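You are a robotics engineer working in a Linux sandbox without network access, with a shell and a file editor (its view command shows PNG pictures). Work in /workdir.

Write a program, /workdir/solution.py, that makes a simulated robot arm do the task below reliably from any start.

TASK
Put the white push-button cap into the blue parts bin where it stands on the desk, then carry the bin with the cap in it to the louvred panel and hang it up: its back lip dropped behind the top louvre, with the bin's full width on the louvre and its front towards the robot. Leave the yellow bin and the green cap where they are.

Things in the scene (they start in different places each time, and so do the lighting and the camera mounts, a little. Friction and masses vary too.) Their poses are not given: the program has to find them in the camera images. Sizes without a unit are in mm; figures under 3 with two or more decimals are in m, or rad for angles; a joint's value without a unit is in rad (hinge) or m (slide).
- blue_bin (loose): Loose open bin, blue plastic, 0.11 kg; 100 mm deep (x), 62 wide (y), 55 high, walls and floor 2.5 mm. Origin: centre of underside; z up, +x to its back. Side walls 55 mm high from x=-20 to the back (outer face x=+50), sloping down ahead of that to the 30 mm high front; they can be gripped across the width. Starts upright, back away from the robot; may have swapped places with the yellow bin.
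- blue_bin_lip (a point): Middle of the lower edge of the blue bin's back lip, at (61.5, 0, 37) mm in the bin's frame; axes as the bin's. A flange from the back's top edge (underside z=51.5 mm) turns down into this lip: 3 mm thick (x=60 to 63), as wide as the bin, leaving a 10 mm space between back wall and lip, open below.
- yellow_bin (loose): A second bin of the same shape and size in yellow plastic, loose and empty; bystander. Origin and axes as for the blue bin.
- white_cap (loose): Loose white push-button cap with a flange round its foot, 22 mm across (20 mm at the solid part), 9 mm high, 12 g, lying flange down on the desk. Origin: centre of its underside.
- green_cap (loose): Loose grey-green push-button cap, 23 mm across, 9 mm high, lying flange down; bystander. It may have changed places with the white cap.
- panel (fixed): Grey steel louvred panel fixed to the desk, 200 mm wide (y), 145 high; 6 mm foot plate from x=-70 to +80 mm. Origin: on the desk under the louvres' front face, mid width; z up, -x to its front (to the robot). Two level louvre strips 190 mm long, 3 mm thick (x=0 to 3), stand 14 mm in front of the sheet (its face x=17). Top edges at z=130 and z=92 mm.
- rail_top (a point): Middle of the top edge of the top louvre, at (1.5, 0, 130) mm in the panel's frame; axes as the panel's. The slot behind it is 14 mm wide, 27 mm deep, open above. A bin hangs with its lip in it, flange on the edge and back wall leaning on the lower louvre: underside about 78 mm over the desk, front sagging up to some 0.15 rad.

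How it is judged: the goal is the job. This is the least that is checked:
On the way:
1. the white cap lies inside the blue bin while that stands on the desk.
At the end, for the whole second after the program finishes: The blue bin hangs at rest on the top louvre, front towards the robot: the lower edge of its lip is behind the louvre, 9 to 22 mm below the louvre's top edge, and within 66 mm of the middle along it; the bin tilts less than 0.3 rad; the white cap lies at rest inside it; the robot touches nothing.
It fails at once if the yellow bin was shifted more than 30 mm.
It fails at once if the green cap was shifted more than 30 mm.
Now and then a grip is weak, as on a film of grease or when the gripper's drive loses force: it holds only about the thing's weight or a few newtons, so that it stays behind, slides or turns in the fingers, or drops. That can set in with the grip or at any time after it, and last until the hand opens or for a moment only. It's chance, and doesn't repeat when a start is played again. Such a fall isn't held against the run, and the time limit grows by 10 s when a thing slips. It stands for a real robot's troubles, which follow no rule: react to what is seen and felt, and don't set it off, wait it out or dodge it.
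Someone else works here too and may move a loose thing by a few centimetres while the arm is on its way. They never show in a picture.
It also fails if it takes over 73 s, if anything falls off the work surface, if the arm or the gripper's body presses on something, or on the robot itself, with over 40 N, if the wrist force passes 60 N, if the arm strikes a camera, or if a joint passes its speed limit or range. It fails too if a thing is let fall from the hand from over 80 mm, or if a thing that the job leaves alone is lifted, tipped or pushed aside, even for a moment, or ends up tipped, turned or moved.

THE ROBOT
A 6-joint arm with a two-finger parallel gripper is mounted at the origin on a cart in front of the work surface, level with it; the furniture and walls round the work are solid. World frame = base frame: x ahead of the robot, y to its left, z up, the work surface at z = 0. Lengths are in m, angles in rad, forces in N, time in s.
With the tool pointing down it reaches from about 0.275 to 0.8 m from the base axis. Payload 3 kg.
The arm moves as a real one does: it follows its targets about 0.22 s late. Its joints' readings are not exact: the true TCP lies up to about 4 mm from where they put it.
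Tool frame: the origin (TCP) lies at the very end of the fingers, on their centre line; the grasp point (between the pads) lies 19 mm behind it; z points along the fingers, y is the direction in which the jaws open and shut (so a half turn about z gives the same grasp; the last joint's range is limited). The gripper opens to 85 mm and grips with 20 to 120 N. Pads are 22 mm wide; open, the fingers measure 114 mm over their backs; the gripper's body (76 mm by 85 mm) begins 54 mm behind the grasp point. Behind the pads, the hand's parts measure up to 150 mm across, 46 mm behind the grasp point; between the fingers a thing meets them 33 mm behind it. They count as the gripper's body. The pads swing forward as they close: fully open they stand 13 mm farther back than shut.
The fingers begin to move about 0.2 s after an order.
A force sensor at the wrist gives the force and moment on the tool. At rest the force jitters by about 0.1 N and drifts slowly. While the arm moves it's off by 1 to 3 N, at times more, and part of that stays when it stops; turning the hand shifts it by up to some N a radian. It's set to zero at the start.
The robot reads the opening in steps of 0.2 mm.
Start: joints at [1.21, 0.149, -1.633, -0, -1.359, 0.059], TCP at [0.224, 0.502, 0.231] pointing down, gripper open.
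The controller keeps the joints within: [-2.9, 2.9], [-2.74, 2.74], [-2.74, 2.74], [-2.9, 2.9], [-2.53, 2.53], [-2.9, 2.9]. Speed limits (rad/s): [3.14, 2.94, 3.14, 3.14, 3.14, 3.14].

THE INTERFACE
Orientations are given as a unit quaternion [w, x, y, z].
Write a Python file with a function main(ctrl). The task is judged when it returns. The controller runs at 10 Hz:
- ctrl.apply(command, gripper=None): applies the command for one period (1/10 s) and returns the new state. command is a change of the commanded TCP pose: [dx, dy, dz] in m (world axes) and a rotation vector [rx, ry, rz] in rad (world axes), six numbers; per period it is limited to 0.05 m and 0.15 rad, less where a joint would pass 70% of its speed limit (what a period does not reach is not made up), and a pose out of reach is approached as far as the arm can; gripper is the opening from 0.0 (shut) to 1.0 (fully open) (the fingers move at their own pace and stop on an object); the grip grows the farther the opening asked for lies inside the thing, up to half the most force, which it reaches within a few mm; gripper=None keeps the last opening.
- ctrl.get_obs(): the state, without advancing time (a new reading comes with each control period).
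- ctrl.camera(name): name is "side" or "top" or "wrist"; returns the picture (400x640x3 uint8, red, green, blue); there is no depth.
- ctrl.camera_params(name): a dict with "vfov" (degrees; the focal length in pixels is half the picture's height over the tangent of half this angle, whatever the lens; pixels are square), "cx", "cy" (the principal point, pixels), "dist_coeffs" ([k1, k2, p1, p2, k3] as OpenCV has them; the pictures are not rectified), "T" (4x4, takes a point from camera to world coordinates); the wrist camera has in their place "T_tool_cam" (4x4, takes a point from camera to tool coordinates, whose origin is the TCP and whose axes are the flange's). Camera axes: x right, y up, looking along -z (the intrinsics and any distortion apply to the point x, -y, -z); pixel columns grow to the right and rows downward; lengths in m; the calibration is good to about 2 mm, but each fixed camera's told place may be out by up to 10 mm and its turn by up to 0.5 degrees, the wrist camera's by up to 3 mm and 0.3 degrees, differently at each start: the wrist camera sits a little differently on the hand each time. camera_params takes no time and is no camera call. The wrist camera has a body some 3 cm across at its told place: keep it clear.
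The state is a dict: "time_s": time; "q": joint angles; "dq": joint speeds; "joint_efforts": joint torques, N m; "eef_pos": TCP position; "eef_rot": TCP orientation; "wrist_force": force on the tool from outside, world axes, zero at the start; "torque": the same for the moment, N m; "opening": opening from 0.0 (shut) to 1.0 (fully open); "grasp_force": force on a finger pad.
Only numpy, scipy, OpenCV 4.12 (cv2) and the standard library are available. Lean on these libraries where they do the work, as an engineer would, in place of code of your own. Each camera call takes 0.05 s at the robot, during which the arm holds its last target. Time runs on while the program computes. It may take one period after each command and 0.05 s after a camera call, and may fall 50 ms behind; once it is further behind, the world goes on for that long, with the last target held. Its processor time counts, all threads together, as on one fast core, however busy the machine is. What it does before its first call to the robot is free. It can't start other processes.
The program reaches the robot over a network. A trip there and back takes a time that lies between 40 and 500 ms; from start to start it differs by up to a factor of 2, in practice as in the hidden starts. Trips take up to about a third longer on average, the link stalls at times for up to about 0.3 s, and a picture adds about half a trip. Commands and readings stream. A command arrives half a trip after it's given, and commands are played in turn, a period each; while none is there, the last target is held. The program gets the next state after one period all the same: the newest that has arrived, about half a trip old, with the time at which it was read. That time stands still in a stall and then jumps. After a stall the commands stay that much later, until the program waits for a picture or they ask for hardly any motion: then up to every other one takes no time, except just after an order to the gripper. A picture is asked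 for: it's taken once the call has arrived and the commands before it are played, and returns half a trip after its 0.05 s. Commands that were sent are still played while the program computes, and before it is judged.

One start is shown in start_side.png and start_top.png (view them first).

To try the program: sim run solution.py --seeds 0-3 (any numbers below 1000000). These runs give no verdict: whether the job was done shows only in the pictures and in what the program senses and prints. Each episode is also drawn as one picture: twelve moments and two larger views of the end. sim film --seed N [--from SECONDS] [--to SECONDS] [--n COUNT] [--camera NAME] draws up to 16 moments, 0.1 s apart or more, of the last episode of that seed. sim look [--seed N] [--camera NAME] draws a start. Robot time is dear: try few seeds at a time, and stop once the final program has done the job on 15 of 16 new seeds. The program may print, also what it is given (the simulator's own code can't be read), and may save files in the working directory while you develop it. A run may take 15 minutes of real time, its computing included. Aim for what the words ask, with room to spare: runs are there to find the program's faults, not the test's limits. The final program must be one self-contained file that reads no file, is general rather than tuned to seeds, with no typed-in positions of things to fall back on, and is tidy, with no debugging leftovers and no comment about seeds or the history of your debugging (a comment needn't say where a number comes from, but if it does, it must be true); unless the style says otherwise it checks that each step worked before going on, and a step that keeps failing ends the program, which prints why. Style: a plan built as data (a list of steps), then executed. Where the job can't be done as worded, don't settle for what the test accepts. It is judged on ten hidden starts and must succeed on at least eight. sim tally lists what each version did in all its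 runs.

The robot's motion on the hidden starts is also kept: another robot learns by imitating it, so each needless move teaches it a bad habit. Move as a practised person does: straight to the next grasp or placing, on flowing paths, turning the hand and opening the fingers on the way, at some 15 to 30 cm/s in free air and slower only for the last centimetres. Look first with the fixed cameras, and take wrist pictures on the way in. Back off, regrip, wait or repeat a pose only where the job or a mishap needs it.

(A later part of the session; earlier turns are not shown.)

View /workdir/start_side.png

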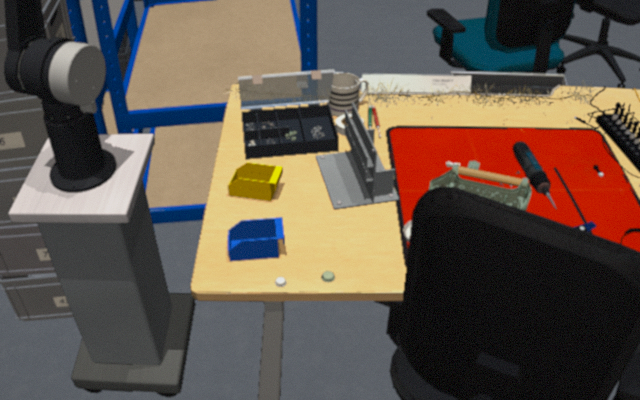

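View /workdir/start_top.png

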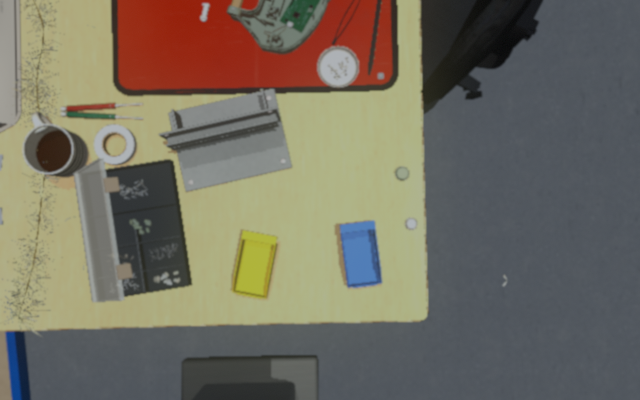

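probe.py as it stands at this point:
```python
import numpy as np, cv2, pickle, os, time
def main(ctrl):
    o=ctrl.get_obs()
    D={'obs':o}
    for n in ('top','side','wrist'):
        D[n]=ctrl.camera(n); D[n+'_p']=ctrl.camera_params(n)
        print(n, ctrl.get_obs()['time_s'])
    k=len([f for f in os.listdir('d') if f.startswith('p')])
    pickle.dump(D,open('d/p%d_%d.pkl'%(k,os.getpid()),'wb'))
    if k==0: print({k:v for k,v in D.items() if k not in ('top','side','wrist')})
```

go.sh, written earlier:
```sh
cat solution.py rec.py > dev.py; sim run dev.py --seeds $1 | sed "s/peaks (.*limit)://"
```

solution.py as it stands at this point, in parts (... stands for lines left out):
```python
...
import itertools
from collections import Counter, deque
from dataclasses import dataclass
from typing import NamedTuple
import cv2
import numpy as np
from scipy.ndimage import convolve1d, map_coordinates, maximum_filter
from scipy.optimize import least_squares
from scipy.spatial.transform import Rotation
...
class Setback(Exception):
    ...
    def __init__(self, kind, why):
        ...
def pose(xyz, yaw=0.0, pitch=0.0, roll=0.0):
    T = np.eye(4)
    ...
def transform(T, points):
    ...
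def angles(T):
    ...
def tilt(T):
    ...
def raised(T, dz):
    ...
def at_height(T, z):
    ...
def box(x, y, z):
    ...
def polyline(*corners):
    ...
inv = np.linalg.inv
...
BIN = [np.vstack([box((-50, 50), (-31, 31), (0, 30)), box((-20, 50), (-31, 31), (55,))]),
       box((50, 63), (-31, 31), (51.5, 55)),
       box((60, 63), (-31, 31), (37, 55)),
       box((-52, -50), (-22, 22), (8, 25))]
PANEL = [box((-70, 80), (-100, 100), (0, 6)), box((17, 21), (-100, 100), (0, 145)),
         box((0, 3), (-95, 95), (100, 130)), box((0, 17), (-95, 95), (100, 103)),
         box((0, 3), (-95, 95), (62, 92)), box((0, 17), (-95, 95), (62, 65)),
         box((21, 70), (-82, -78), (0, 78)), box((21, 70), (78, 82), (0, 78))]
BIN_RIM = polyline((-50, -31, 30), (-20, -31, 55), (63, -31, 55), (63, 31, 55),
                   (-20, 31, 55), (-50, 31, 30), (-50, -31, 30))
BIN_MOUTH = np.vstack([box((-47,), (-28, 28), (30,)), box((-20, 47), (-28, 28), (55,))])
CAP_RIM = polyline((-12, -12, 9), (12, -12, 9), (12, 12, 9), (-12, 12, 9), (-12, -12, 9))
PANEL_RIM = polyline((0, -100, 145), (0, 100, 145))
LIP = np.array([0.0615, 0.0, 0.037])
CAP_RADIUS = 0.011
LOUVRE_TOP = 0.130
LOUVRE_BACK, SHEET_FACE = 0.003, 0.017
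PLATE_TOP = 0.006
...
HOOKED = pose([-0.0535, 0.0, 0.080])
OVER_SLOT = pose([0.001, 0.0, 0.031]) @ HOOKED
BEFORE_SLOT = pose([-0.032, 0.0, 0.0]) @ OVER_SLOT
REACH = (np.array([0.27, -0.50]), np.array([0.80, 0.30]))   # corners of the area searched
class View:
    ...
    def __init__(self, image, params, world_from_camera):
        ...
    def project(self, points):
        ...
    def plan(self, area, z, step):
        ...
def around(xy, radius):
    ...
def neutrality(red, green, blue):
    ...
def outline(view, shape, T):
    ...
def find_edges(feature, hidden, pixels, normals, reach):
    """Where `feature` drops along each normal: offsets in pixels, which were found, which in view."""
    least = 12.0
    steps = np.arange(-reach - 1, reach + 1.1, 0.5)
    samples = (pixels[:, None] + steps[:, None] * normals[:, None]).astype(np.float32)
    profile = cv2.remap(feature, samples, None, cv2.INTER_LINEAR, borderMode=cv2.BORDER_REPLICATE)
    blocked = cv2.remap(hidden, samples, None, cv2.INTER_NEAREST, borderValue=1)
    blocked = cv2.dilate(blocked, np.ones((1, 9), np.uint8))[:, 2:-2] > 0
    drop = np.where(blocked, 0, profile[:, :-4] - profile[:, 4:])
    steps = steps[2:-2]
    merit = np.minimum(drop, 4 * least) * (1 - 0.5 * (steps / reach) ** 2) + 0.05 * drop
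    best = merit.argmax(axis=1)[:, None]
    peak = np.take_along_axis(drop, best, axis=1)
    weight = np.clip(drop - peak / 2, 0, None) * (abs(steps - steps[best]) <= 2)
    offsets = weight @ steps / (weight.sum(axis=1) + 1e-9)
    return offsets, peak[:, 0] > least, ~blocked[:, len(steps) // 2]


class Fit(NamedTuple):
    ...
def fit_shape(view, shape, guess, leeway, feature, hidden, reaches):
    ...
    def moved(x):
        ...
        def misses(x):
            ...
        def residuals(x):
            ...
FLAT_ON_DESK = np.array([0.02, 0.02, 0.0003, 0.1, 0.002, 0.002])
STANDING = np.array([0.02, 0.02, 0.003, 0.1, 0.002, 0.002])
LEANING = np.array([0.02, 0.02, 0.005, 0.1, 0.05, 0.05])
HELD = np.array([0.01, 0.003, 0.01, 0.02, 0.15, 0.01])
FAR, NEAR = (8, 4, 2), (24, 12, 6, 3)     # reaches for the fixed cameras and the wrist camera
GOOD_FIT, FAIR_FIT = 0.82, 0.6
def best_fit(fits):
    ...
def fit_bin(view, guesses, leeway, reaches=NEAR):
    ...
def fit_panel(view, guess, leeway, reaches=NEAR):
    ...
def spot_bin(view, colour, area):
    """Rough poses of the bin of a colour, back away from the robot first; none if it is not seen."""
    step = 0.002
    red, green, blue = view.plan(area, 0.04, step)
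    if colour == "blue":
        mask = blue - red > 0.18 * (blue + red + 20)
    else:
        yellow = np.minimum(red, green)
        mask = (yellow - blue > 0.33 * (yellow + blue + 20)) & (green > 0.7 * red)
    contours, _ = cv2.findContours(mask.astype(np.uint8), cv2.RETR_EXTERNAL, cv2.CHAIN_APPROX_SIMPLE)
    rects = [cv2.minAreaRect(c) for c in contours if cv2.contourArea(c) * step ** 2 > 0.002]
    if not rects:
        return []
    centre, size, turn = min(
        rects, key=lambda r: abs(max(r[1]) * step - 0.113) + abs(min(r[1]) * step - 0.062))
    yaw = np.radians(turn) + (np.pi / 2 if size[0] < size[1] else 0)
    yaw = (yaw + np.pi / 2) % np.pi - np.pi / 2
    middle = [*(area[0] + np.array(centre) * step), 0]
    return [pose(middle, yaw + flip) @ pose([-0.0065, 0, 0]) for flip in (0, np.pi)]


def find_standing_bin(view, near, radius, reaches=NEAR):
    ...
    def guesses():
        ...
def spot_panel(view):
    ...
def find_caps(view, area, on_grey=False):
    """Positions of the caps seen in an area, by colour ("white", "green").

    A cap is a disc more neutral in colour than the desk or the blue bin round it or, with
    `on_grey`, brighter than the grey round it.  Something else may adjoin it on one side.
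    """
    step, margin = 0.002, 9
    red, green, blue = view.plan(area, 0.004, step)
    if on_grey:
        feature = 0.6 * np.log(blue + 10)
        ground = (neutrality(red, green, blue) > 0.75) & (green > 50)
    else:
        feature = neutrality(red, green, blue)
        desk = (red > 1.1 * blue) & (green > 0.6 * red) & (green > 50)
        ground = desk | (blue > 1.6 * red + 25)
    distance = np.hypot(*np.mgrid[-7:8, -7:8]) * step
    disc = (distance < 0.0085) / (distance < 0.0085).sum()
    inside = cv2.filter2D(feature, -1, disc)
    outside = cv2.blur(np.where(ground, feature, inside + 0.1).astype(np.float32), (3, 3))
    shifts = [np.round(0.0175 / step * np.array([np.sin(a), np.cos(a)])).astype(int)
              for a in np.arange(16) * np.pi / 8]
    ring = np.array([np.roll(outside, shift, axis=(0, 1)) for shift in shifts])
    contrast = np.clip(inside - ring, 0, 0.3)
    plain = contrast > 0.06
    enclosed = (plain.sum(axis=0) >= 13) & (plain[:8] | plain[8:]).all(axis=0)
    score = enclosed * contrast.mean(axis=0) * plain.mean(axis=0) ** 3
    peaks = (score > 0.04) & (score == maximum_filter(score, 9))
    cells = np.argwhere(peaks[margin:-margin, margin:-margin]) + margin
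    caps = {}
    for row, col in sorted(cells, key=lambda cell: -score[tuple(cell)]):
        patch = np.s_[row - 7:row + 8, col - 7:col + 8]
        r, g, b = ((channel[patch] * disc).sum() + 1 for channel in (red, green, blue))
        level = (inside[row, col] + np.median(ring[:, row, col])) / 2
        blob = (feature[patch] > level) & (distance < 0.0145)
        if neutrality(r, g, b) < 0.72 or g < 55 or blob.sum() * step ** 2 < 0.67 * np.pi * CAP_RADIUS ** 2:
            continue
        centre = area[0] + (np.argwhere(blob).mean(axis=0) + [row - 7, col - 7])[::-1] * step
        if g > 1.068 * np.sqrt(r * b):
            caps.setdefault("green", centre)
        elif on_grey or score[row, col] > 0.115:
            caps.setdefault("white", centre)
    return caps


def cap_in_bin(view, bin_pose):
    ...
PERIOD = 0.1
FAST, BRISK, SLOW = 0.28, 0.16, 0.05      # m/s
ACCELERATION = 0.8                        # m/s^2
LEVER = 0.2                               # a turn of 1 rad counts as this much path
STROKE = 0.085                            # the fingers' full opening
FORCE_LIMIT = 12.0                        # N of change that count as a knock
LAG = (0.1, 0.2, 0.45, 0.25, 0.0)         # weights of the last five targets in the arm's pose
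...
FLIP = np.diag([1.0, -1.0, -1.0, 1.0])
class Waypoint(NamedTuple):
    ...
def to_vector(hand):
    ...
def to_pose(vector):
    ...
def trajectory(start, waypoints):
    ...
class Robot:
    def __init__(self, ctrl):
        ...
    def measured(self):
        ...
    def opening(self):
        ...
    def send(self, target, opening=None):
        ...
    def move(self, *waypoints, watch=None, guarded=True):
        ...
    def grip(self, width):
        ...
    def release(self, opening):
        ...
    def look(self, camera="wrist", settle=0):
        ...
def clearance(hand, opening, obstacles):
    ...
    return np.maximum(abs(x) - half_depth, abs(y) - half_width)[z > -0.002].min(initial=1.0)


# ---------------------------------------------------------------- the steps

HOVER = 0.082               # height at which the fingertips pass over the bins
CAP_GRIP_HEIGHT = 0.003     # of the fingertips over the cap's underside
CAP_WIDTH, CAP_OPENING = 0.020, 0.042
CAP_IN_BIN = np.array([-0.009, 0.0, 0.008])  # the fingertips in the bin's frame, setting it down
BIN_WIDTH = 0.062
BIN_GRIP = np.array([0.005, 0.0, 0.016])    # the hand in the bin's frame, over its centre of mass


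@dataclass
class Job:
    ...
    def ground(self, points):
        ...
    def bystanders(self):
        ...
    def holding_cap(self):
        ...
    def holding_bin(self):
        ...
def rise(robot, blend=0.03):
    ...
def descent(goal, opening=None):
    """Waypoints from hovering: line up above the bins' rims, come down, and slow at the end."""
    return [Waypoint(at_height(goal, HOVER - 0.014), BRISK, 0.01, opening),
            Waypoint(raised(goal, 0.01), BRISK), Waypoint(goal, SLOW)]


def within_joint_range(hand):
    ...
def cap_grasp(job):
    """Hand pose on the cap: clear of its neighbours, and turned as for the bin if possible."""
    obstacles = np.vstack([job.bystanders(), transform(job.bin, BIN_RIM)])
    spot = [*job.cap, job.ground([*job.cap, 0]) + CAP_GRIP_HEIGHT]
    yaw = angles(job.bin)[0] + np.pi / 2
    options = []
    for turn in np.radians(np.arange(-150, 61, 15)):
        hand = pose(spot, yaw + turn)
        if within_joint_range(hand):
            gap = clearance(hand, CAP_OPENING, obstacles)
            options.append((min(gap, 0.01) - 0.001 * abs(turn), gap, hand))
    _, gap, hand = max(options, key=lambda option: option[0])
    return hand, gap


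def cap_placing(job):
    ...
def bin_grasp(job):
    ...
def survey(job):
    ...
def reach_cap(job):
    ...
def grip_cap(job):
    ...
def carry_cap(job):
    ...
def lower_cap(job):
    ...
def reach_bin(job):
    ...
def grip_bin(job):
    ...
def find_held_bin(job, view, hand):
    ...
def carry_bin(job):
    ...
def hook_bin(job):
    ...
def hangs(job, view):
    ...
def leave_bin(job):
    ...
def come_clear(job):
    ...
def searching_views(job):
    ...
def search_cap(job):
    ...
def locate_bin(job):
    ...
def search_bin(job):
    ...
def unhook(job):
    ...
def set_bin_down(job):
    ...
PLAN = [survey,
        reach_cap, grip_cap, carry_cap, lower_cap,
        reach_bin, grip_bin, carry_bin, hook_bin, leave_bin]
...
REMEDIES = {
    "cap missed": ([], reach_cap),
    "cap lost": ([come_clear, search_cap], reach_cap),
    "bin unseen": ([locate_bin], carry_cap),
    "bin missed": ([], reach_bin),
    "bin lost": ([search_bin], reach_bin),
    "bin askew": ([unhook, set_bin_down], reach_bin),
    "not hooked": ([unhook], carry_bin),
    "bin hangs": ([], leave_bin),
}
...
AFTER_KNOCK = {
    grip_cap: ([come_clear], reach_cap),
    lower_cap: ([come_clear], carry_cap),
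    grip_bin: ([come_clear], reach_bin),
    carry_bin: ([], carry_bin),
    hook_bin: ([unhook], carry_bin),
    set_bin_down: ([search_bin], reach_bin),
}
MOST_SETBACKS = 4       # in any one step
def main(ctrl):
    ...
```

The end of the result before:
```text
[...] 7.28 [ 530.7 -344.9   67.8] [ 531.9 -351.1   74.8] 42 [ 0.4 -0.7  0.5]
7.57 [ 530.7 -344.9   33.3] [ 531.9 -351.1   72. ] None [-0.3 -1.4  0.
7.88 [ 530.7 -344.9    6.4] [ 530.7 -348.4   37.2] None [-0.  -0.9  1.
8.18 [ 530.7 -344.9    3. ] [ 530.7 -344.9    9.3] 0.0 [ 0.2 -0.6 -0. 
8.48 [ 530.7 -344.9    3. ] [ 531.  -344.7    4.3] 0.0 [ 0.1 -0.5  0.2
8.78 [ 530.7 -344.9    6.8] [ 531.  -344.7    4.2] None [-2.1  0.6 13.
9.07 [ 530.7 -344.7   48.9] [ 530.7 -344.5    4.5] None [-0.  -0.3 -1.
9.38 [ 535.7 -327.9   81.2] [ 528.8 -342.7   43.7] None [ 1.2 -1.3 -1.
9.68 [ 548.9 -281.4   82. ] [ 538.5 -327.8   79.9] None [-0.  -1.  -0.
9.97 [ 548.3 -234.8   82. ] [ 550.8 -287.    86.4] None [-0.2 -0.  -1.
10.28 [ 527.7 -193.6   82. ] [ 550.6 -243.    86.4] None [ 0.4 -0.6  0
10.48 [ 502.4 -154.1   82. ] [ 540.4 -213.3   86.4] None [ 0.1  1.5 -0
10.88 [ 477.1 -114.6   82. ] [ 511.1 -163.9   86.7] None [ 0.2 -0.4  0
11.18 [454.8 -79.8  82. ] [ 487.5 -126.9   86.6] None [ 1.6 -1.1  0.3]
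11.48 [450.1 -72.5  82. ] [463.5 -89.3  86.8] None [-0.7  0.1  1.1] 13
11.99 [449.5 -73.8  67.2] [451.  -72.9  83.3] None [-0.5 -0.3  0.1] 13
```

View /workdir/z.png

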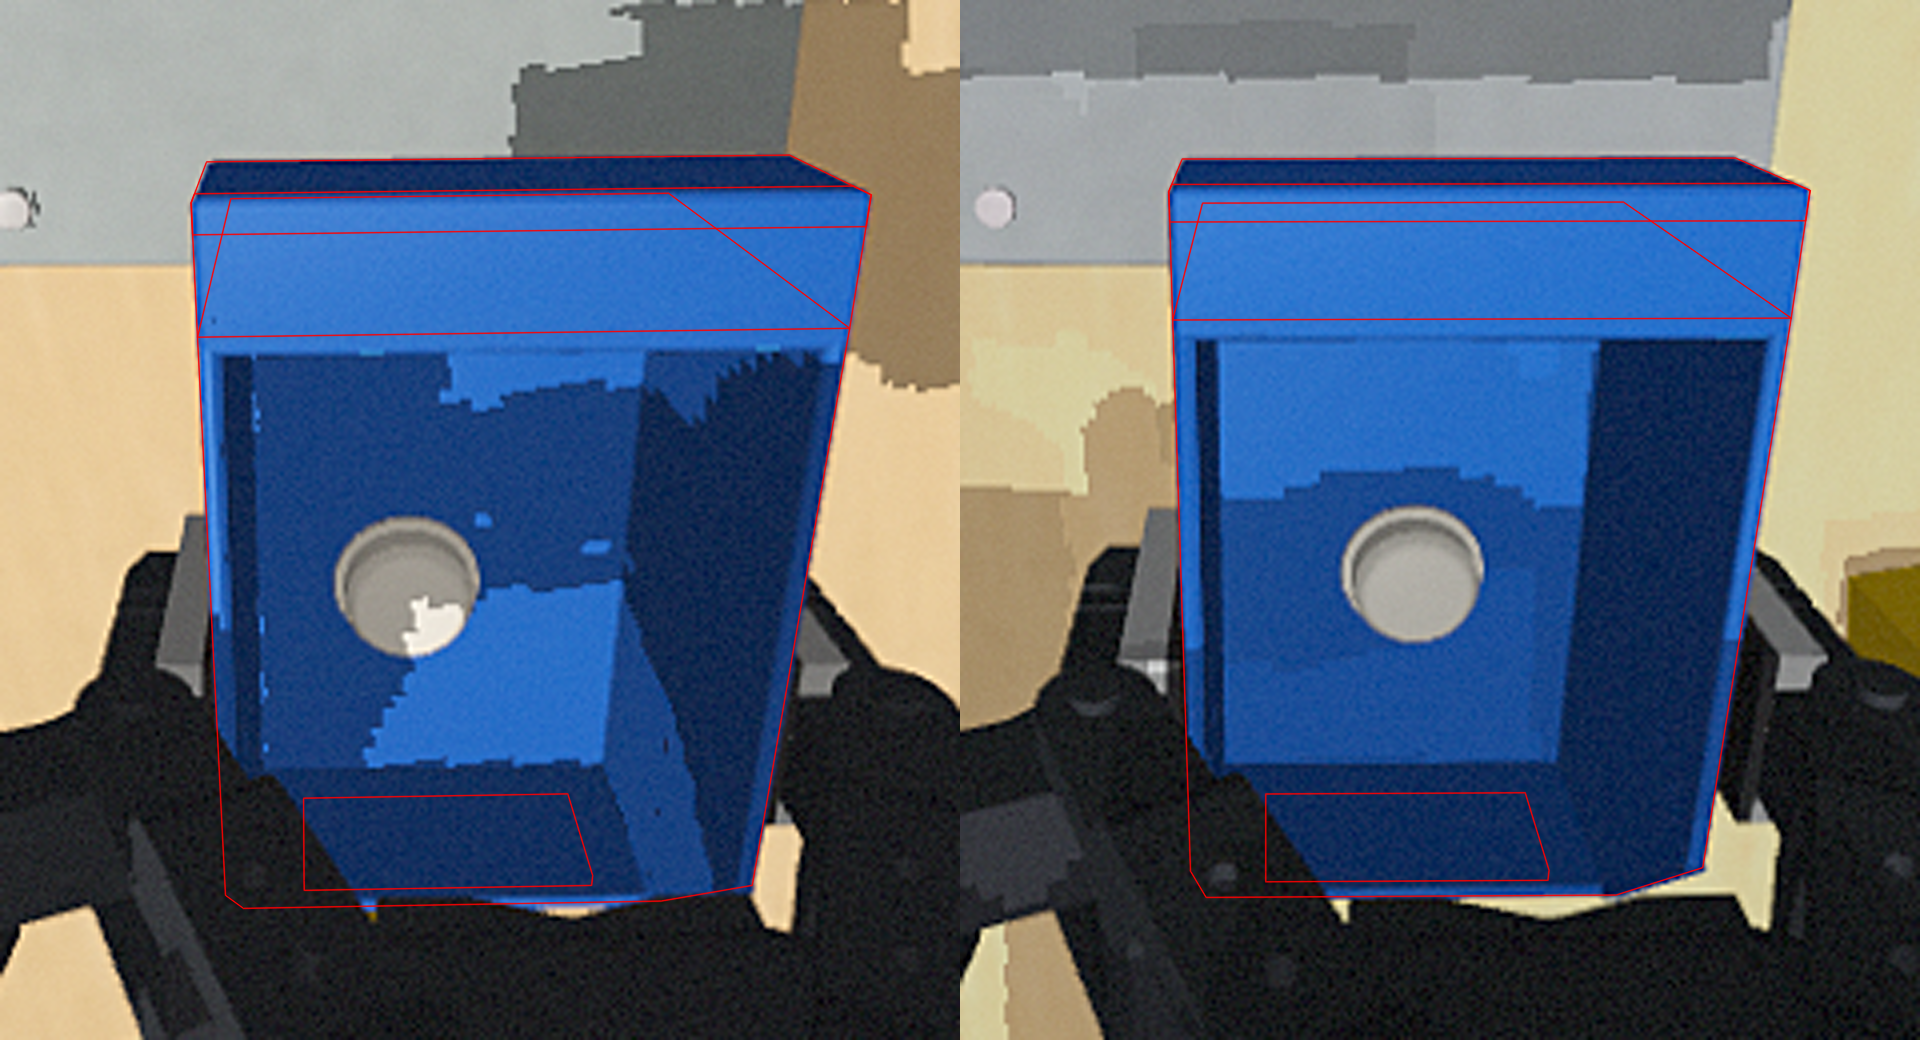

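```bash
cd /workdir; python3 - <<'E'
s=open('solution.py').read()
def rep(a,b):
    global s
    assert a in s,a
    s=s.replace(a,b)
rep('''    least = 12.0
''','''    least, still_blue = 12.0, 40.0      # the smallest drop; what it must at least drop to
''')
rep("np.where(blocked, 0, profile","np.where(blocked | (profile[:, 4:] > still_blue), 0, profile")
rep('''            options.append((min(gap, 0.01) - 0.001 * abs(turn), gap, hand))''','''            turning = abs(turn) + abs(to_vector(hand) - to_vector(job.robot.target))[3] / LEVER
            options.append((min(gap, 0.007) - 0.0015 * turning, gap, hand))''')
rep("np.arange(-150, 61, 15)","np.arange(-180, 61, 15)")
rep("0.020, 0.042","0.020, 0.039")
rep("at_height(goal, HOVER - 0.014), BRISK","at_height(goal, HOVER - 0.014), FAST")
open('solution.py','w').write(s)
E
OPENBLAS_NUM_THREADS=1 python3 t6.py | cut -c40-; sh go.sh 11-22 | grep -v drawn
```

```text
7, 142), (19.2, 174), (20.8, 186), (22.2, 198)]
 111), (15.9, 144), (17.4, 156), (18.9, 168)]
0.1] B [0. 0. 0. 0. 0. 0. 0. 0.] B [0. 0. 0. 0. 0. 0. 0. 0.] 
0. ] B [0.4 0.3 0.3 0.3 0.3 0.3 0.3 0.3] B [0.  0.  0.1 0.  0.  0.  0.  0. ] 
  0.  0.  0.  0.  0.1 0.  0. ] B [0.1 0.1 0.1 0.1 0.1 0.1 0.1 0.1] 
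  0.  0.1 0.3 0.1 0.4 0.5 0. ] B [0.  0.  0.  0.3 0.1 0.4 0.3 0. ] 
0.1] B [0.3 0.3 0.3 0.3 0.3 0.3 0.3 0.2] B [0.1 0.2 0.2 0.2 0.2 0.1 0.2 0.1] 
 0. 0. 0. 0. 0. 0. 0.] B [0.1 0.1 0.1 0.1 0.1 0.1 0.  0.1] 
0.1] B [0.  0.  0.1 0.1 0.1 0.  0.  0.1] B [0.1 0.1 0.1 0.1 0.1 0.1 0.1 0.1] 
0.1] B [0.  0.  0.1 0.  0.1 0.  0.1 0. ] B [0.1 0.1 0.1 0.1 0.1 0.1 0.1 0.1] 
 0. 0. 0. 0. 0. 0. 0.] B [0.  0.  0.  0.  0.  0.  0.7 0. ] 
 0. 0. 0. 0. 0. 0. 0.] B [0. 0. 0. 0. 0. 0. 0. 0.] 
seed 11: ran (20.35 s, 0.43 s of it while the program computed)
   {'wrist_N': 27.79, 'joint_speed': 0.42}
  printed:
    Done: the bin hangs on the top louvre with the cap in it.
    d/r_218066_1846.pkl 0B1.00 0P0.97 1B0.00 2B0.84 3B0.92 4B0.91 4P0.92 5B0.93 6B0.88
    lip [-22.3  -2.2 151.7] [ 0.007 -0.013 -0.002]; lip [  8.5   0.1 119.8] [-0.001 -0.003 -0.001]; lip [  4.8  -0.4 114.7] [ 0.002 -0.141 -0.002]; 
seed 12: ran (20.97 s, 0.69 s of it while the program computed)
   {'wrist_N': 28.81, 'joint_speed': 0.42}
  printed:
    Done: the bin hangs on the top louvre with the cap in it.
    d/r_218067_1850.pkl 0B1.00 0P0.99 1B1.00 2B0.85 3B0.88 4B0.99 4P0.90 5B0.98 6B0.96
    lip [-20.8  -2.7 150.3] [ 0.001 -0.022 -0.   ]; lip [  8.5   0.2 119.6] [-0.    -0.004 -0.001]; lip [  5.1   0.4 117.3] [-0.   -0.14  0.  ]; 
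seed 13: ran (20.1 s, 0.5 s of it while the program computed)
   {'wrist_N': 26.73, 'joint_speed': 0.42}; upsets: ['white_cap was moved 32 mm at 3.6 s']
  printed:
    Done: the bin hangs on the top louvre with the cap in it.
    d/r_218067_1851.pkl 0B1.00 0P0.89 1B1.00 2B0.82 3B0.95 4B0.99 4P0.86 5B0.96 6B0.89
    lip [-19.6  -3.6 148.9] [ 0.001 -0.01  -0.005]; lip [  8.6   1.9 120. ] [ 0.002 -0.001 -0.003]; lip [  5.2   0.1 116.2] [-0.001 -0.14  -0.001]; 
seed 14: ran (20.63 s, 0.74 s of it while the program computed)
   {'wrist_N': 28.43, 'joint_speed': 0.42}
  printed:
    Done: the bin hangs on the top louvre with the cap in it.
    d/r_218067_1849.pkl 0B0.81 0P0.91 1B0.00 2B0.83 3B0.92 4B0.96 4P0.91 5B0.89 6B0.95
    lip [-23.3  -1.4 150.4] [ 0.015 -0.012 -0.009]; lip [  8.6   0.1 119.7] [-0.    -0.003 -0.003]; lip [  5.1   0.5 117.2] [ 0.001 -0.138  0.001]; 
seed 15: ran (3.92 s, 1.38 s of it while the program computed)
   {'wrist_N': 0.02, 'joint_speed': 0.0}
  printed:
    0.2 s, survey: not found: yellow bin
    0.8 s, survey: not found: yellow bin
    1.4 s, survey: not found: yellow bin
    1.9 s, survey: not found: yellow bin
    2.2 s, survey: not found: yellow bin
    Giving up in survey: not found: yellow bin.
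    d/r_218082_1883.pkl 0B1.00 0P0.94 1B1.00 1P0.93 2B1.00 2P0.94 3B1.00 3P0.94 4B1.00 4P0.94
    lip [-148.4  -72.7   37. ] [ 0.205 -0.     0.001]; lip [-148.4  -72.7   37. ] [ 0.205 -0.     0.001]; lip [-148.4  -72.7   37. ] [ 0.205 -0.     0.001]; 
seed 16: ran (20.38 s, 0.27 s of it while the program computed)
   {'wrist_N': 24.44, 'joint_speed': 0.43}; upsets: ['white_cap was moved 20 mm at 3.5 s']
  printed:
    Done: the bin hangs on the top louvre with the cap in it.
    d/r_218107_1886.pkl 0B1.00 0P0.99 1B1.00 2B0.83 3B0.99 4B1.00 4P0.91 5B1.00 6B0.88
    lip [-21.   -6.1 153.3] [ 0.009 -0.017 -0.005]; lip [  8.9   0.2 120.1] [-0.001 -0.002 -0.002]; lip [  4.8  -0.3 119.4] [ 0.004 -0.139 -0.002]; 
seed 17: ran (20.02 s, 0.34 s of it while the program computed)
   {'wrist_N': 28.73, 'joint_speed': 0.42}
  printed:
    Done: the bin hangs on the top louvre with the cap in it.
    d/r_218106_1889.pkl 0B1.00 0P0.76 0P0.75 0P0.74 0P0.75 0P0.75 1B0.00 2B0.85 3B0.98 4B1.00 4P0.84 5B1.00 6B0.89
    lip [-24.4   2.4 150.4] [ 0.005 -0.033 -0.   ]; lip [  8.6   0.3 119.9] [-0.    -0.003  0.001]; lip [  5.    0.  117.1] [ 0.002 -0.141 -0.001]; 
seed 18: ran (20.99 s, 0.38 s of it while the program computed)
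   {'wrist_N': 31.64, 'joint_speed': 0.42}; upsets: ['white_cap was moved 35 mm at 3.9 s']
  printed:
    Done: the bin hangs on the top louvre with the cap in it.
    d/r_218112_1892.pkl 0B0.98 0P0.87 1B0.00 2B0.87 3B0.92 4B0.98 4P0.85 5B0.99 6B0.93
    lip [-18.3  -5.7 149.8] [ 0.01  -0.014 -0.004]; lip [  8.5   1.3 119.9] [ 0.001 -0.002 -0.001]; lip [  4.7   1.4 118.5] [ 0.001 -0.139 -0.002]; 
seed 19: ran (20.28 s, 0.29 s of it while the program computed)
   {'wrist_N': 27.28, 'joint_speed': 0.42}
  printed:
    Done: the bin hangs on the top louvre with the cap in it.
    d/r_218122_1916.pkl 0B0.86 0P0.93 1B0.96 2B0.83 3B0.95 4B0.99 4P0.85 5B1.00 6B0.92
    lip [-25.9  -1.1 149.9] [ 0.004 -0.031 -0.003]; lip [  9.6   0.6 121. ] [-0.    -0.004  0.001]; lip [  4.3  -0.  117.7] [ 0.003 -0.143 -0.001]; 
seed 20: ran (21.33 s, 0.54 s of it while the program computed)
   {'wrist_N': 28.93, 'joint_speed': 0.43}; upsets: ['white_cap was moved 26 mm at 3.9 s']
  printed:
    Done: the bin hangs on the top louvre with the cap in it.
    d/r_218139_1925.pkl 0B1.00 0P1.00 1B0.00 2B0.85 3B0.99 4B0.89 4P0.90 5B0.86 6B0.97
    lip [-24.8  -0.3 151.3] [ 0.015 -0.036 -0.004]; lip [  8.6   0.3 119.6] [-0.    -0.005 -0.003]; lip [  4.8   0.4 117.9] [ 0.003 -0.14  -0.002]; 
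seed 21: ran (19.66 s, 0.24 s of it while the program computed)
   {'wrist_N': 25.97, 'joint_speed': 0.42}
  printed:
    Done: the bin hangs on the top louvre with the cap in it.
    d/r_218138_1928.pkl 0B1.00 0P0.95 1B0.00 2B0.86 3B0.86 4B0.99 4P0.89 5B0.99 6B0.88
    lip [-22.5  -0.6 151.4] [-0.003 -0.021 -0.001]; lip [  8.6   0.2 119.9] [-0.001 -0.003  0.001]; lip [  4.8   0.2 117.3] [-0.002 -0.14  -0.001]; 
seed 22: ran (21.42 s, 0.3 s of it while the program computed)
   {'wrist_N': 26.5, 'joint_speed': 0.43}
  printed:
    Done: the bin hangs on the top louvre with the cap in it.
    d/r_218146_1943.pkl 0B1.00 0P0.97 1B0.00 2B0.86 3B0.95 4B0.99 4P0.92 5B0.99 6B0.94
    lip [-20.3   1.4 153.5] [ 0.008 -0.033 -0.001]; lip [  8.6   0.1 119.7] [-0.002 -0.003  0.001]; lip [  4.9  -0.1 116.9] [ 0.002 -0.139 -0.001]; 
12 run
```

```bash
cd /workdir; cat > t8.py <<'E'
import pickle,numpy as np,glob,cv2,os
import solution as S
np.set_printoptions(precision=2,suppress=True,linewidth=250)
out=[]
for fn in ['d/r_218082_1883.pkl','d/r_218106_1889.pkl']:
    p=pickle.load(open(fn,'rb'))['pics'][0]; out.append(p['im'][:,:,::-1])
cv2.imwrite('z.png',cv2.resize(np.hstack(out),None,fx=1.5,fy=1.5))
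for fn in sorted(glob.glob('d/r_*.pkl'),key=os.path.getmtime)[3:]:
    p=pickle.load(open(fn,'rb'))['pics'][0]; v=S.View(p['im'],p['p'],p['T'])
    r,g,b=v.plan(S.REACH,.04,.002); y=np.minimum(r,g); f=(y-b)/(y+b+20); m=(g>.7*r)&(g>80)&(f>.05)
    bl=(b-r)/(b+r+20); x=np.sort(f[m])[::-1]; xb=np.sort(bl.ravel())[::-1]
    print(fn,'desk %.2f'%np.median(x),x[[300,1000,1500,1800,2200,3000]],xb[[300,1000,1500,1800,2200,3000]], list(S.find_caps(v,S.REACH)))
E
python3 t8.py
```

View /workdir/z.png

```text
d/r_217640_1523.pkl desk 0.14 [0.55 0.52 0.51 0.35 0.16 0.15] [0.52 0.5  0.47 0.11 0.04 0.04] ['white', 'green']
d/r_217645_1526.pkl desk 0.15 [0.57 0.55 0.54 0.33 0.17 0.16] [0.51 0.49 0.45 0.12 0.05 0.05] ['white', 'green']
d/r_217659_1524.pkl desk 0.16 [0.59 0.58 0.57 0.35 0.18 0.17] [0.5  0.49 0.46 0.1  0.03 0.03] ['white', 'green']
d/r_217781_1649.pkl desk 0.13 [0.42 0.39 0.38 0.26 0.15 0.14] [0.38 0.37 0.3  0.14 0.06 0.05] ['white', 'green']
d/r_217792_1644.pkl desk 0.13 [0.55 0.51 0.5  0.26 0.16 0.15] [0.46 0.44 0.43 0.13 0.12 0.12] ['white', 'green']
d/r_217793_1647.pkl desk 0.13 [0.47 0.4  0.39 0.26 0.17 0.16] [0.46 0.44 0.44 0.14 0.14 0.13] ['white']
d/r_217794_1645.pkl desk 0.13 [0.42 0.38 0.38 0.28 0.15 0.14] [0.36 0.34 0.33 0.1  0.05 0.05] ['white', 'green']
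d/r_217822_1678.pkl desk 0.14 [0.53 0.48 0.48 0.28 0.16 0.15] [0.51 0.5  0.48 0.14 0.11 0.11] ['white', 'green']
d/r_217847_1688.pkl desk 0.14 [0.48 0.41 0.4  0.3  0.18 0.17] [0.44 0.41 0.4  0.15 0.14 0.14] ['white', 'green']
d/r_217847_1695.pkl desk 0.14 [0.47 0.46 0.45 0.31 0.16 0.15] [ 0.29  0.28  0.21  0.03  0.   -0.01] ['white', 'green']
d/r_217848_1691.pkl desk 0.14 [0.55 0.52 0.51 0.29 0.16 0.15] [0.47 0.43 0.42 0.17 0.11 0.11] ['white', 'green']
d/r_218066_1846.pkl desk 0.14 [0.62 0.6  0.59 0.32 0.16 0.15] [0.55 0.54 0.53 0.16 0.05 0.04] ['white', 'green']
d/r_218067_1851.pkl desk 0.14 [0.44 0.43 0.42 0.32 0.15 0.15] [ 0.32  0.31  0.25  0.03 -0.   -0.  ] ['white', 'green']
d/r_218067_1850.pkl desk 0.13 [0.52 0.5  0.49 0.27 0.15 0.14] [0.41 0.39 0.39 0.12 0.1  0.1 ] ['white', 'green']
d/r_218067_1849.pkl desk 0.14 [0.52 0.47 0.45 0.31 0.16 0.16] [0.49 0.47 0.45 0.14 0.03 0.03] ['white', 'green']
d/r_218082_1883.pkl desk 0.11 [0.36 0.3  0.3  0.22 0.15 0.14] [0.34 0.33 0.3  0.07 0.05 0.05] ['white']
d/r_218106_1889.pkl desk 0.17 [0.51 0.51 0.46 0.3  0.18 0.18] [ 0.33  0.32  0.2   0.   -0.   -0.  ] ['white', 'green']
d/r_218107_1886.pkl desk 0.14 [0.57 0.5  0.5  0.32 0.16 0.15] [0.53 0.51 0.46 0.13 0.12 0.12] ['white', 'green']
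d/r_218112_1892.pkl desk 0.15 [0.52 0.5  0.49 0.28 0.17 0.16] [0.46 0.42 0.42 0.15 0.03 0.03] ['white', 'green']
d/r_218122_1916.pkl desk 0.14 [0.46 0.45 0.45 0.26 0.16 0.15] [0.33 0.32 0.23 0.04 0.02 0.01] ['white', 'green']
d/r_218138_1928.pkl desk 0.13 [0.48 0.47 0.43 0.29 0.15 0.14] [0.34 0.3  0.19 0.05 0.03 0.03] ['white', 'green']
d/r_218139_1925.pkl desk 0.14 [0.56 0.49 0.46 0.33 0.16 0.16] [0.55 0.5  0.48 0.18 0.04 0.04] ['white', 'green']
d/r_218146_1943.pkl desk 0.14 [0.51 0.45 0.44 0.29 0.16 0.16] [0.49 0.42 0.41 0.18 0.13 0.12] ['white', 'green']
```

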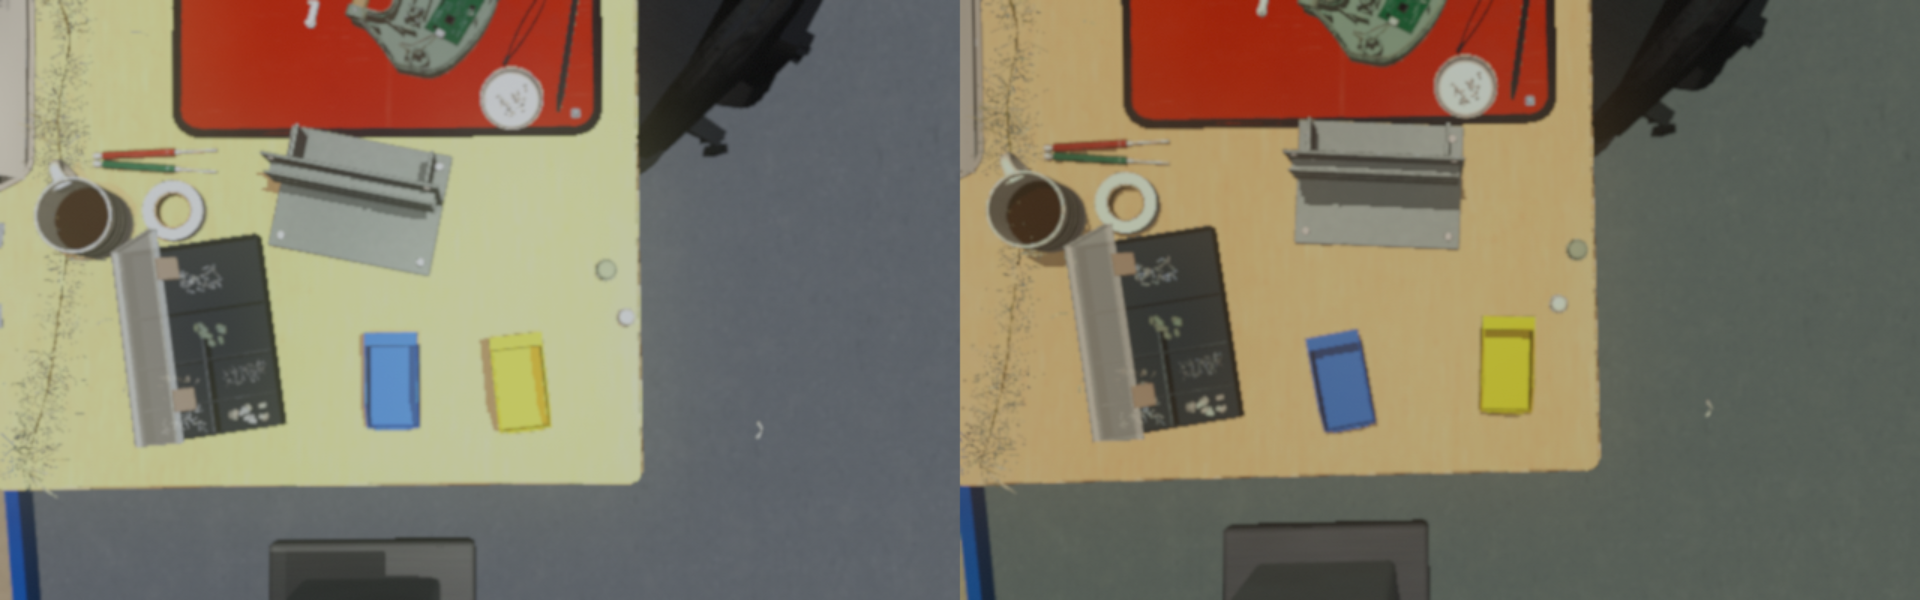

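```bash
cd /workdir; python3 - <<'E'
s=open('solution.py').read()
def rep(a,b):
    global s
    assert a in s,a
    s=s.replace(a,b)
a=s.index('    if colour == "blue":'); b=s.index('    yaw = np.radians(turn)')
s=s[:a]+'''    if colour == "blue":
        strength = (blue - red) / (blue + red + 20)
    else:
        yellow = np.minimum(red, green)
        strength = (yellow - blue) / (yellow + blue + 20) * (green > 0.7 * red)
    rects = []
    for level in (0.1, 0.16, 0.22, 0.28, 0.34):     # the colours' strength varies with the light
        mask = (strength > level).astype(np.uint8)
        contours, _ = cv2.findContours(mask, cv2.RETR_LIST, cv2.CHAIN_APPROX_SIMPLE)
        rects += [cv2.minAreaRect(c) for c in contours
                  if 0.002 < -cv2.contourArea(c, oriented=True) * step ** 2 < 0.015]
    if not rects:
        return []
    centre, size, turn = min(
        rects, key=lambda r: abs(max(r[1]) * step - 0.113) + abs(min(r[1]) * step - 0.062))
'''+s[b:]
rep('''cv2.RETR_LIST, cv2.CHAIN_APPROX_SIMPLE)
        rects += [cv2.minAreaRect(c) for c in contours
                  if 0.002 < -cv2.contourArea(c, oriented=True) * step ** 2 < 0.015]''','''cv2.RETR_EXTERNAL, cv2.CHAIN_APPROX_SIMPLE)
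        rects += [cv2.minAreaRect(c) for c in contours if 0.002 < cv2.contourArea(c) * step ** 2 < 0.015]''')
open('solution.py','w').write(s)
E
cat > probe.py <<'E'
import pickle, os
def main(ctrl):
    D={}
    for n in ('top','side'):
        D[n]=ctrl.camera(n); D[n+'_p']=ctrl.camera_params(n)
    pickle.dump(D,open('d/p_%d.pkl'%(os.getpid()),'wb'))
E
sim run probe.py --seeds 100-123 | tail -1
cat > t9.py <<'E'
import re,pickle,numpy as np,glob,cv2,os
s=open('solution.py').read().replace('        if g > 1.068','        print("[%.3f %.2f %.2f,%.2f]"%(g/np.sqrt(r*b),score[row,col],*centre),end="")\n        if g > 1.068')
S=type(os)('S'); import sys; sys.modules['S']=S; exec(s,S.__dict__)
np.set_printoptions(precision=2,suppress=True,linewidth=250)
P=[(d['top'],d['top_p']) for d in (pickle.load(open(f,'rb')) for f in sorted(glob.glob('d/p_*.pkl')))]
P+=[(p['im'],p['p']) for p in (pickle.load(open(f,'rb'))['pics'][0] for f in sorted(glob.glob('d/r_218*.pkl')))]
of=S.fit_shape
def fs(*a):
    r=of(*a); print(' q%.2f'%r.support,end=''); return r
S.fit_shape=fs
for im,p in P:
    class R:
        def look(s,n): return S.View(im,p,p['T']),None
    j=S.Job(R())
    try: S.survey(j); print(*[np.r_[T[:2,3],S.angles(T)[0]] for T in (j.bin,j.yellow,j.panel)])
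    except S.Setback as e: print(e)
E
OPENBLAS_NUM_THREADS=1 python3 t9.py
```

```text
24 run
[1.030 0.25 0.59,-0.36][1.114 0.12 0.51,-0.37][1.021 0.10 0.67,0.13][1.044 0.10 0.66,0.23][1.024 0.10 0.68,0.15][1.060 0.06 0.68,0.24][1.056 0.05 0.69,0.26] q1.00 q0.93[ 0.45 -0.09  0.34] [ 0.45 -0.29 -0.23] [ 0.67 -0.09 -0.2 ]
[1.011 0.27 0.50,-0.35][1.103 0.15 0.59,-0.35][1.021 0.11 0.68,0.15][1.025 0.10 0.69,0.18][1.025 0.10 0.68,0.20][1.024 0.10 0.69,0.17][1.017 0.10 0.67,0.24][1.035 0.08 0.61,0.28][1.036 0.08 0.69,0.25] q1.00 q0.82[ 0.46 -0.27  0.02] [ 0.44 -0.07  0.  ] [ 0.68 -0.11  0.04]
[1.020 0.25 0.60,-0.34][1.100 0.19 0.53,-0.34][1.021 0.09 0.70,0.20][1.044 0.06 0.69,0.27] q1.00 q0.99[ 0.47 -0.27  0.14] [ 0.46 -0.08 -0.19] [ 0.66 -0.07 -0.09]
[1.009 0.22 0.58,-0.32][1.105 0.10 0.53,-0.35][1.027 0.09 0.68,0.27] q0.90 q0.96[ 0.46 -0.08  0.2 ] [ 0.45 -0.25  0.  ] [ 0.65 -0.11  0.16]
[1.024 0.24 0.51,-0.36][1.114 0.19 0.58,-0.34][1.027 0.10 0.67,0.19][1.026 0.09 0.66,0.15][1.049 0.07 0.67,0.26][1.047 0.06 0.68,0.27] q0.78 q0.86[ 0.43 -0.07  0.05] [ 0.44 -0.25 -0.08] [ 0.66 -0.06 -0.16]
[1.011 0.23 0.60,-0.33][1.112 0.10 0.52,-0.35][1.007 0.09 0.69,0.16][1.040 0.07 0.69,0.26][1.061 0.07 0.70,0.28] q1.00 q0.98[ 0.46 -0.25  0.12] [ 0.45 -0.08  0.03] [ 0.68 -0.02 -0.  ]
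[1.025 0.26 0.59,-0.36][1.112 0.18 0.50,-0.37][1.026 0.11 0.67,0.20][1.025 0.10 0.67,0.14] q1.00 q0.92[ 0.46 -0.1  -0.09] [ 0.44 -0.28 -0.37] [ 0.68 -0.15 -0.02]
[1.005 0.23 0.50,-0.36][1.112 0.11 0.59,-0.38][1.027 0.09 0.61,0.27][1.058 0.08 0.68,0.25] q1.00 q0.94[ 0.43 -0.26  0.39] [ 0.44 -0.11 -0.27] [ 0.67 -0.1   0.11]
[1.038 0.29 0.50,-0.35][1.128 0.19 0.59,-0.35][1.052 0.10 0.68,0.14][1.061 0.07 0.61,0.28][1.064 0.07 0.68,0.25][1.055 0.07 0.69,0.26] q1.00 q0.83[ 0.44 -0.27  0.34] [ 0.44 -0.1  -0.07] [ 0.68 -0.08 -0.07]
[1.026 0.26 0.50,-0.36][1.113 0.16 0.58,-0.37][1.038 0.10 0.68,0.17][1.041 0.10 0.67,0.13][1.043 0.08 0.61,0.27][1.047 0.07 0.68,0.24] q1.00 q0.98[ 0.44 -0.11  0.1 ] [ 0.44 -0.26 -0.09] [ 0.66 -0.06 -0.07]
[1.035 0.27 0.58,-0.35][1.129 0.20 0.50,-0.36][1.038 0.10 0.66,0.20][1.036 0.10 0.66,0.15][1.036 0.10 0.67,0.19][1.036 0.09 0.67,0.17][1.061 0.07 0.67,0.26] q1.00 q0.74 q0.71 q0.75 q0.72 q0.72[ 0.42 -0.07  0.22] [ 0.41 -0.13  0.02] [ 0.66 -0.09  0.  ]
[1.032 0.24 0.51,-0.37][1.120 0.20 0.59,-0.35][1.034 0.10 0.69,0.18][1.034 0.10 0.68,0.14] q1.00 q1.00[ 0.45 -0.1   0.37] [ 0.44 -0.28  0.  ] [ 0.65 -0.14  0.06]
[1.039 0.29 0.53,-0.33][1.116 0.21 0.60,-0.32][1.043 0.11 0.68,0.21][1.043 0.11 0.68,0.16][1.041 0.10 0.69,0.19][1.036 0.09 0.68,0.26][1.051 0.07 0.69,0.28] q1.00 q0.95[ 0.43 -0.07 -0.03] [ 0.44 -0.25  0.1 ] [ 0.65 -0.04 -0.21]
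[1.008 0.22 0.61,-0.36][1.007 0.10 0.70,0.19][1.003 0.10 0.69,0.15][1.105 0.09 0.51,-0.36][1.041 0.06 0.69,0.26] q1.00 q1.00[ 0.44 -0.25 -0.1 ] [ 0.45 -0.06  0.  ] [ 0.65 -0.13  0.05]
[1.005 0.19 0.49,-0.37][1.109 0.09 0.57,-0.35][1.055 0.08 0.67,0.25] q1.00 q0.92[ 0.44 -0.08  0.1 ] [ 0.44 -0.29 -0.4 ] [ 0.66 -0.14  0.09]
[1.005 0.20 0.60,-0.34][1.108 0.09 0.50,-0.36][1.078 0.07 0.68,0.25] q1.00 q0.93[ 0.43 -0.27  0.04] [ 0.42 -0.1  -0.29] [ 0.66 -0.08  0.15]
[1.014 0.20 0.52,-0.36][1.021 0.10 0.69,0.20][1.116 0.08 0.59,-0.34][1.067 0.06 0.68,0.26] q1.00 q0.98[ 0.43 -0.25  0.12] [ 0.44 -0.07 -0.3 ] [ 0.64 -0.04  0.19]
[1.026 0.26 0.52,-0.34][1.113 0.19 0.58,-0.35][1.051 0.07 0.68,0.26] q1.00 q0.80 q0.80 q0.80 q0.80 q0.80[ 0.43 -0.25  0.03] [ 0.44 -0.08 -0.22] [ 0.67 -0.12 -0.07]
[1.011 0.27 0.51,-0.36][1.111 0.16 0.59,-0.34][1.020 0.11 0.68,0.19][1.016 0.11 0.67,0.15][1.017 0.11 0.66,0.20][1.018 0.11 0.68,0.16][1.014 0.11 0.66,0.15][1.017 0.10 0.69,0.17][1.023 0.10 0.67,0.20][1.030 0.09 0.67,0.25] q1.00 q0.93[ 0.44 -0.25  0.35] [ 0.44 -0.1   0.08] [ 0.67 -0.04 -0.13]
[1.017 0.26 0.58,-0.35][1.108 0.17 0.52,-0.34][1.012 0.11 0.68,0.16][1.041 0.07 0.68,0.27] q1.00 q0.91[ 0.45 -0.09 -0.19] [ 0.45 -0.24  0.13] [ 0.68 -0.05 -0.16]
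[1.007 0.19 0.51,-0.37][1.041 0.08 0.61,0.27][1.055 0.08 0.68,0.24] q1.00 q0.81 q0.52 q0.81 q0.82 q0.82[ 0.45 -0.09  0.02] [ 0.46 -0.27 -0.12] [ 0.67 -0.15  0.07]
[1.022 0.26 0.50,-0.35][1.106 0.18 0.58,-0.36][1.039 0.05 0.69,0.26] q1.00 q0.94[ 0.43 -0.29  0.03] [ 0.44 -0.08  0.  ] [ 0.66 -0.12  0.04]
[1.044 0.25 0.58,-0.37][1.115 0.17 0.49,-0.35][1.054 0.11 0.67,0.14][1.056 0.08 0.60,0.28][1.064 0.07 0.67,0.25] q1.00 q0.93[ 0.44 -0.08 -0.16] [ 0.45 -0.25 -0.03] [ 0.66 -0.13 -0.13]
[1.024 0.26 0.51,-0.34][1.117 0.21 0.59,-0.33][1.026 0.10 0.68,0.16][1.030 0.09 0.67,0.21][1.028 0.09 0.70,0.19][1.050 0.07 0.69,0.27][1.048 0.07 0.70,0.28] q1.00 q0.88[ 0.46 -0.24 -0.03] [ 0.44 -0.06 -0.24] [ 0.67 -0.13 -0.13]
[1.020 0.25 0.50,-0.37][1.109 0.21 0.58,-0.34][1.021 0.10 0.67,0.19][1.020 0.10 0.66,0.15][1.021 0.09 0.68,0.17][1.045 0.07 0.67,0.26][1.042 0.06 0.68,0.27] q1.00 q0.97[ 0.42 -0.06 -0.12] [ 0.45 -0.26 -0.09] [ 0.63 -0.09 -0.21]
[1.025 0.26 0.59,-0.33][1.107 0.18 0.52,-0.35][1.023 0.09 0.68,0.20][1.024 0.09 0.67,0.21][1.024 0.09 0.67,0.16][1.023 0.09 0.68,0.17][1.038 0.07 0.68,0.27] q0.81 q0.91[ 0.45 -0.07  0.24] [ 0.44 -0.25 -0.36] [ 0.67 -0.1   0.17]
[1.007 0.22 0.51,-0.35][1.108 0.12 0.60,-0.35][1.017 0.11 0.69,0.20][1.012 0.10 0.68,0.15][1.042 0.08 0.68,0.26] q1.00 q0.99[ 0.46 -0.24 -0.14] [ 0.44 -0.08 -0.08] [ 0.65 -0.03 -0.15]
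[1.030 0.26 0.52,-0.34][1.107 0.18 0.59,-0.34][1.027 0.10 0.70,0.20][1.027 0.09 0.69,0.16][1.028 0.09 0.69,0.21] q1.00 q0.89[ 0.47 -0.24 -0.2 ] [ 0.44 -0.06  0.09] [ 0.68 -0.04 -0.11]
[1.015 0.14 0.53,-0.37] q1.00 q0.94[ 0.45 -0.09  0.  ] [ 0.44 -0.24  0.11] [ 0.67 -0.05 -0.2 ]
[1.064 0.28 0.52,-0.34][1.127 0.16 0.58,-0.36][1.069 0.11 0.67,0.15][1.074 0.10 0.68,0.19][1.082 0.05 0.67,0.26] q1.00 q0.76 q0.75 q0.74 q0.75 q0.75[ 0.43 -0.08  0.16] [ 0.44 -0.27 -0.05] [ 0.66 -0.12 -0.06]
[1.010 0.22 0.52,-0.35][1.113 0.10 0.58,-0.37][1.038 0.09 0.60,0.27] q1.00 q0.99[ 0.43 -0.26  0.32] [ 0.44 -0.11  0.  ] [ 0.66 -0.11 -0.06]
[1.030 0.27 0.53,-0.33][1.122 0.20 0.60,-0.34][1.031 0.10 0.67,0.21][1.032 0.10 0.68,0.21][1.031 0.10 0.69,0.19][1.044 0.07 0.69,0.26] q0.98 q0.87[ 0.46 -0.07  0.14] [ 0.45 -0.27  0.03] [ 0.66 -0.06 -0.19]
[1.032 0.25 0.60,-0.34][1.113 0.14 0.53,-0.34][1.037 0.10 0.68,0.16][1.039 0.10 0.67,0.16][1.034 0.10 0.69,0.20][1.036 0.10 0.66,0.21][1.036 0.10 0.68,0.21][1.035 0.09 0.70,0.18][1.049 0.05 0.69,0.27] q0.81 q0.93[ 0.45 -0.06  0.13] [ 0.45 -0.24 -0.14] [ 0.66 -0.03 -0.19]
[1.015 0.28 0.59,-0.33][1.106 0.16 0.52,-0.34][1.017 0.10 0.69,0.16][1.045 0.07 0.69,0.27] q1.00 q0.95[ 0.46 -0.05 -0.14] [ 0.47 -0.25  0.  ] [ 0.68 -0.07 -0.18]
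[1.028 0.22 0.50,-0.39][1.113 0.19 0.58,-0.37][1.028 0.10 0.66,0.19][1.028 0.10 0.68,0.18][1.027 0.09 0.69,0.16][1.047 0.07 0.61,0.28][1.049 0.07 0.68,0.25][1.051 0.06 0.69,0.26] q1.00 q1.00[ 0.44 -0.11  0.39] [ 0.45 -0.27 -0.24] [ 0.65 -0.1   0.01]
[1.000 0.21 0.58,-0.36][1.002 0.09 0.61,0.26][1.011 0.08 0.68,0.25][1.103 0.05 0.51,-0.37] q1.00 q0.97[ 0.44 -0.06  0.29] [ 0.43 -0.26 -0.38] [ 0.65 -0.13  0.06]
```

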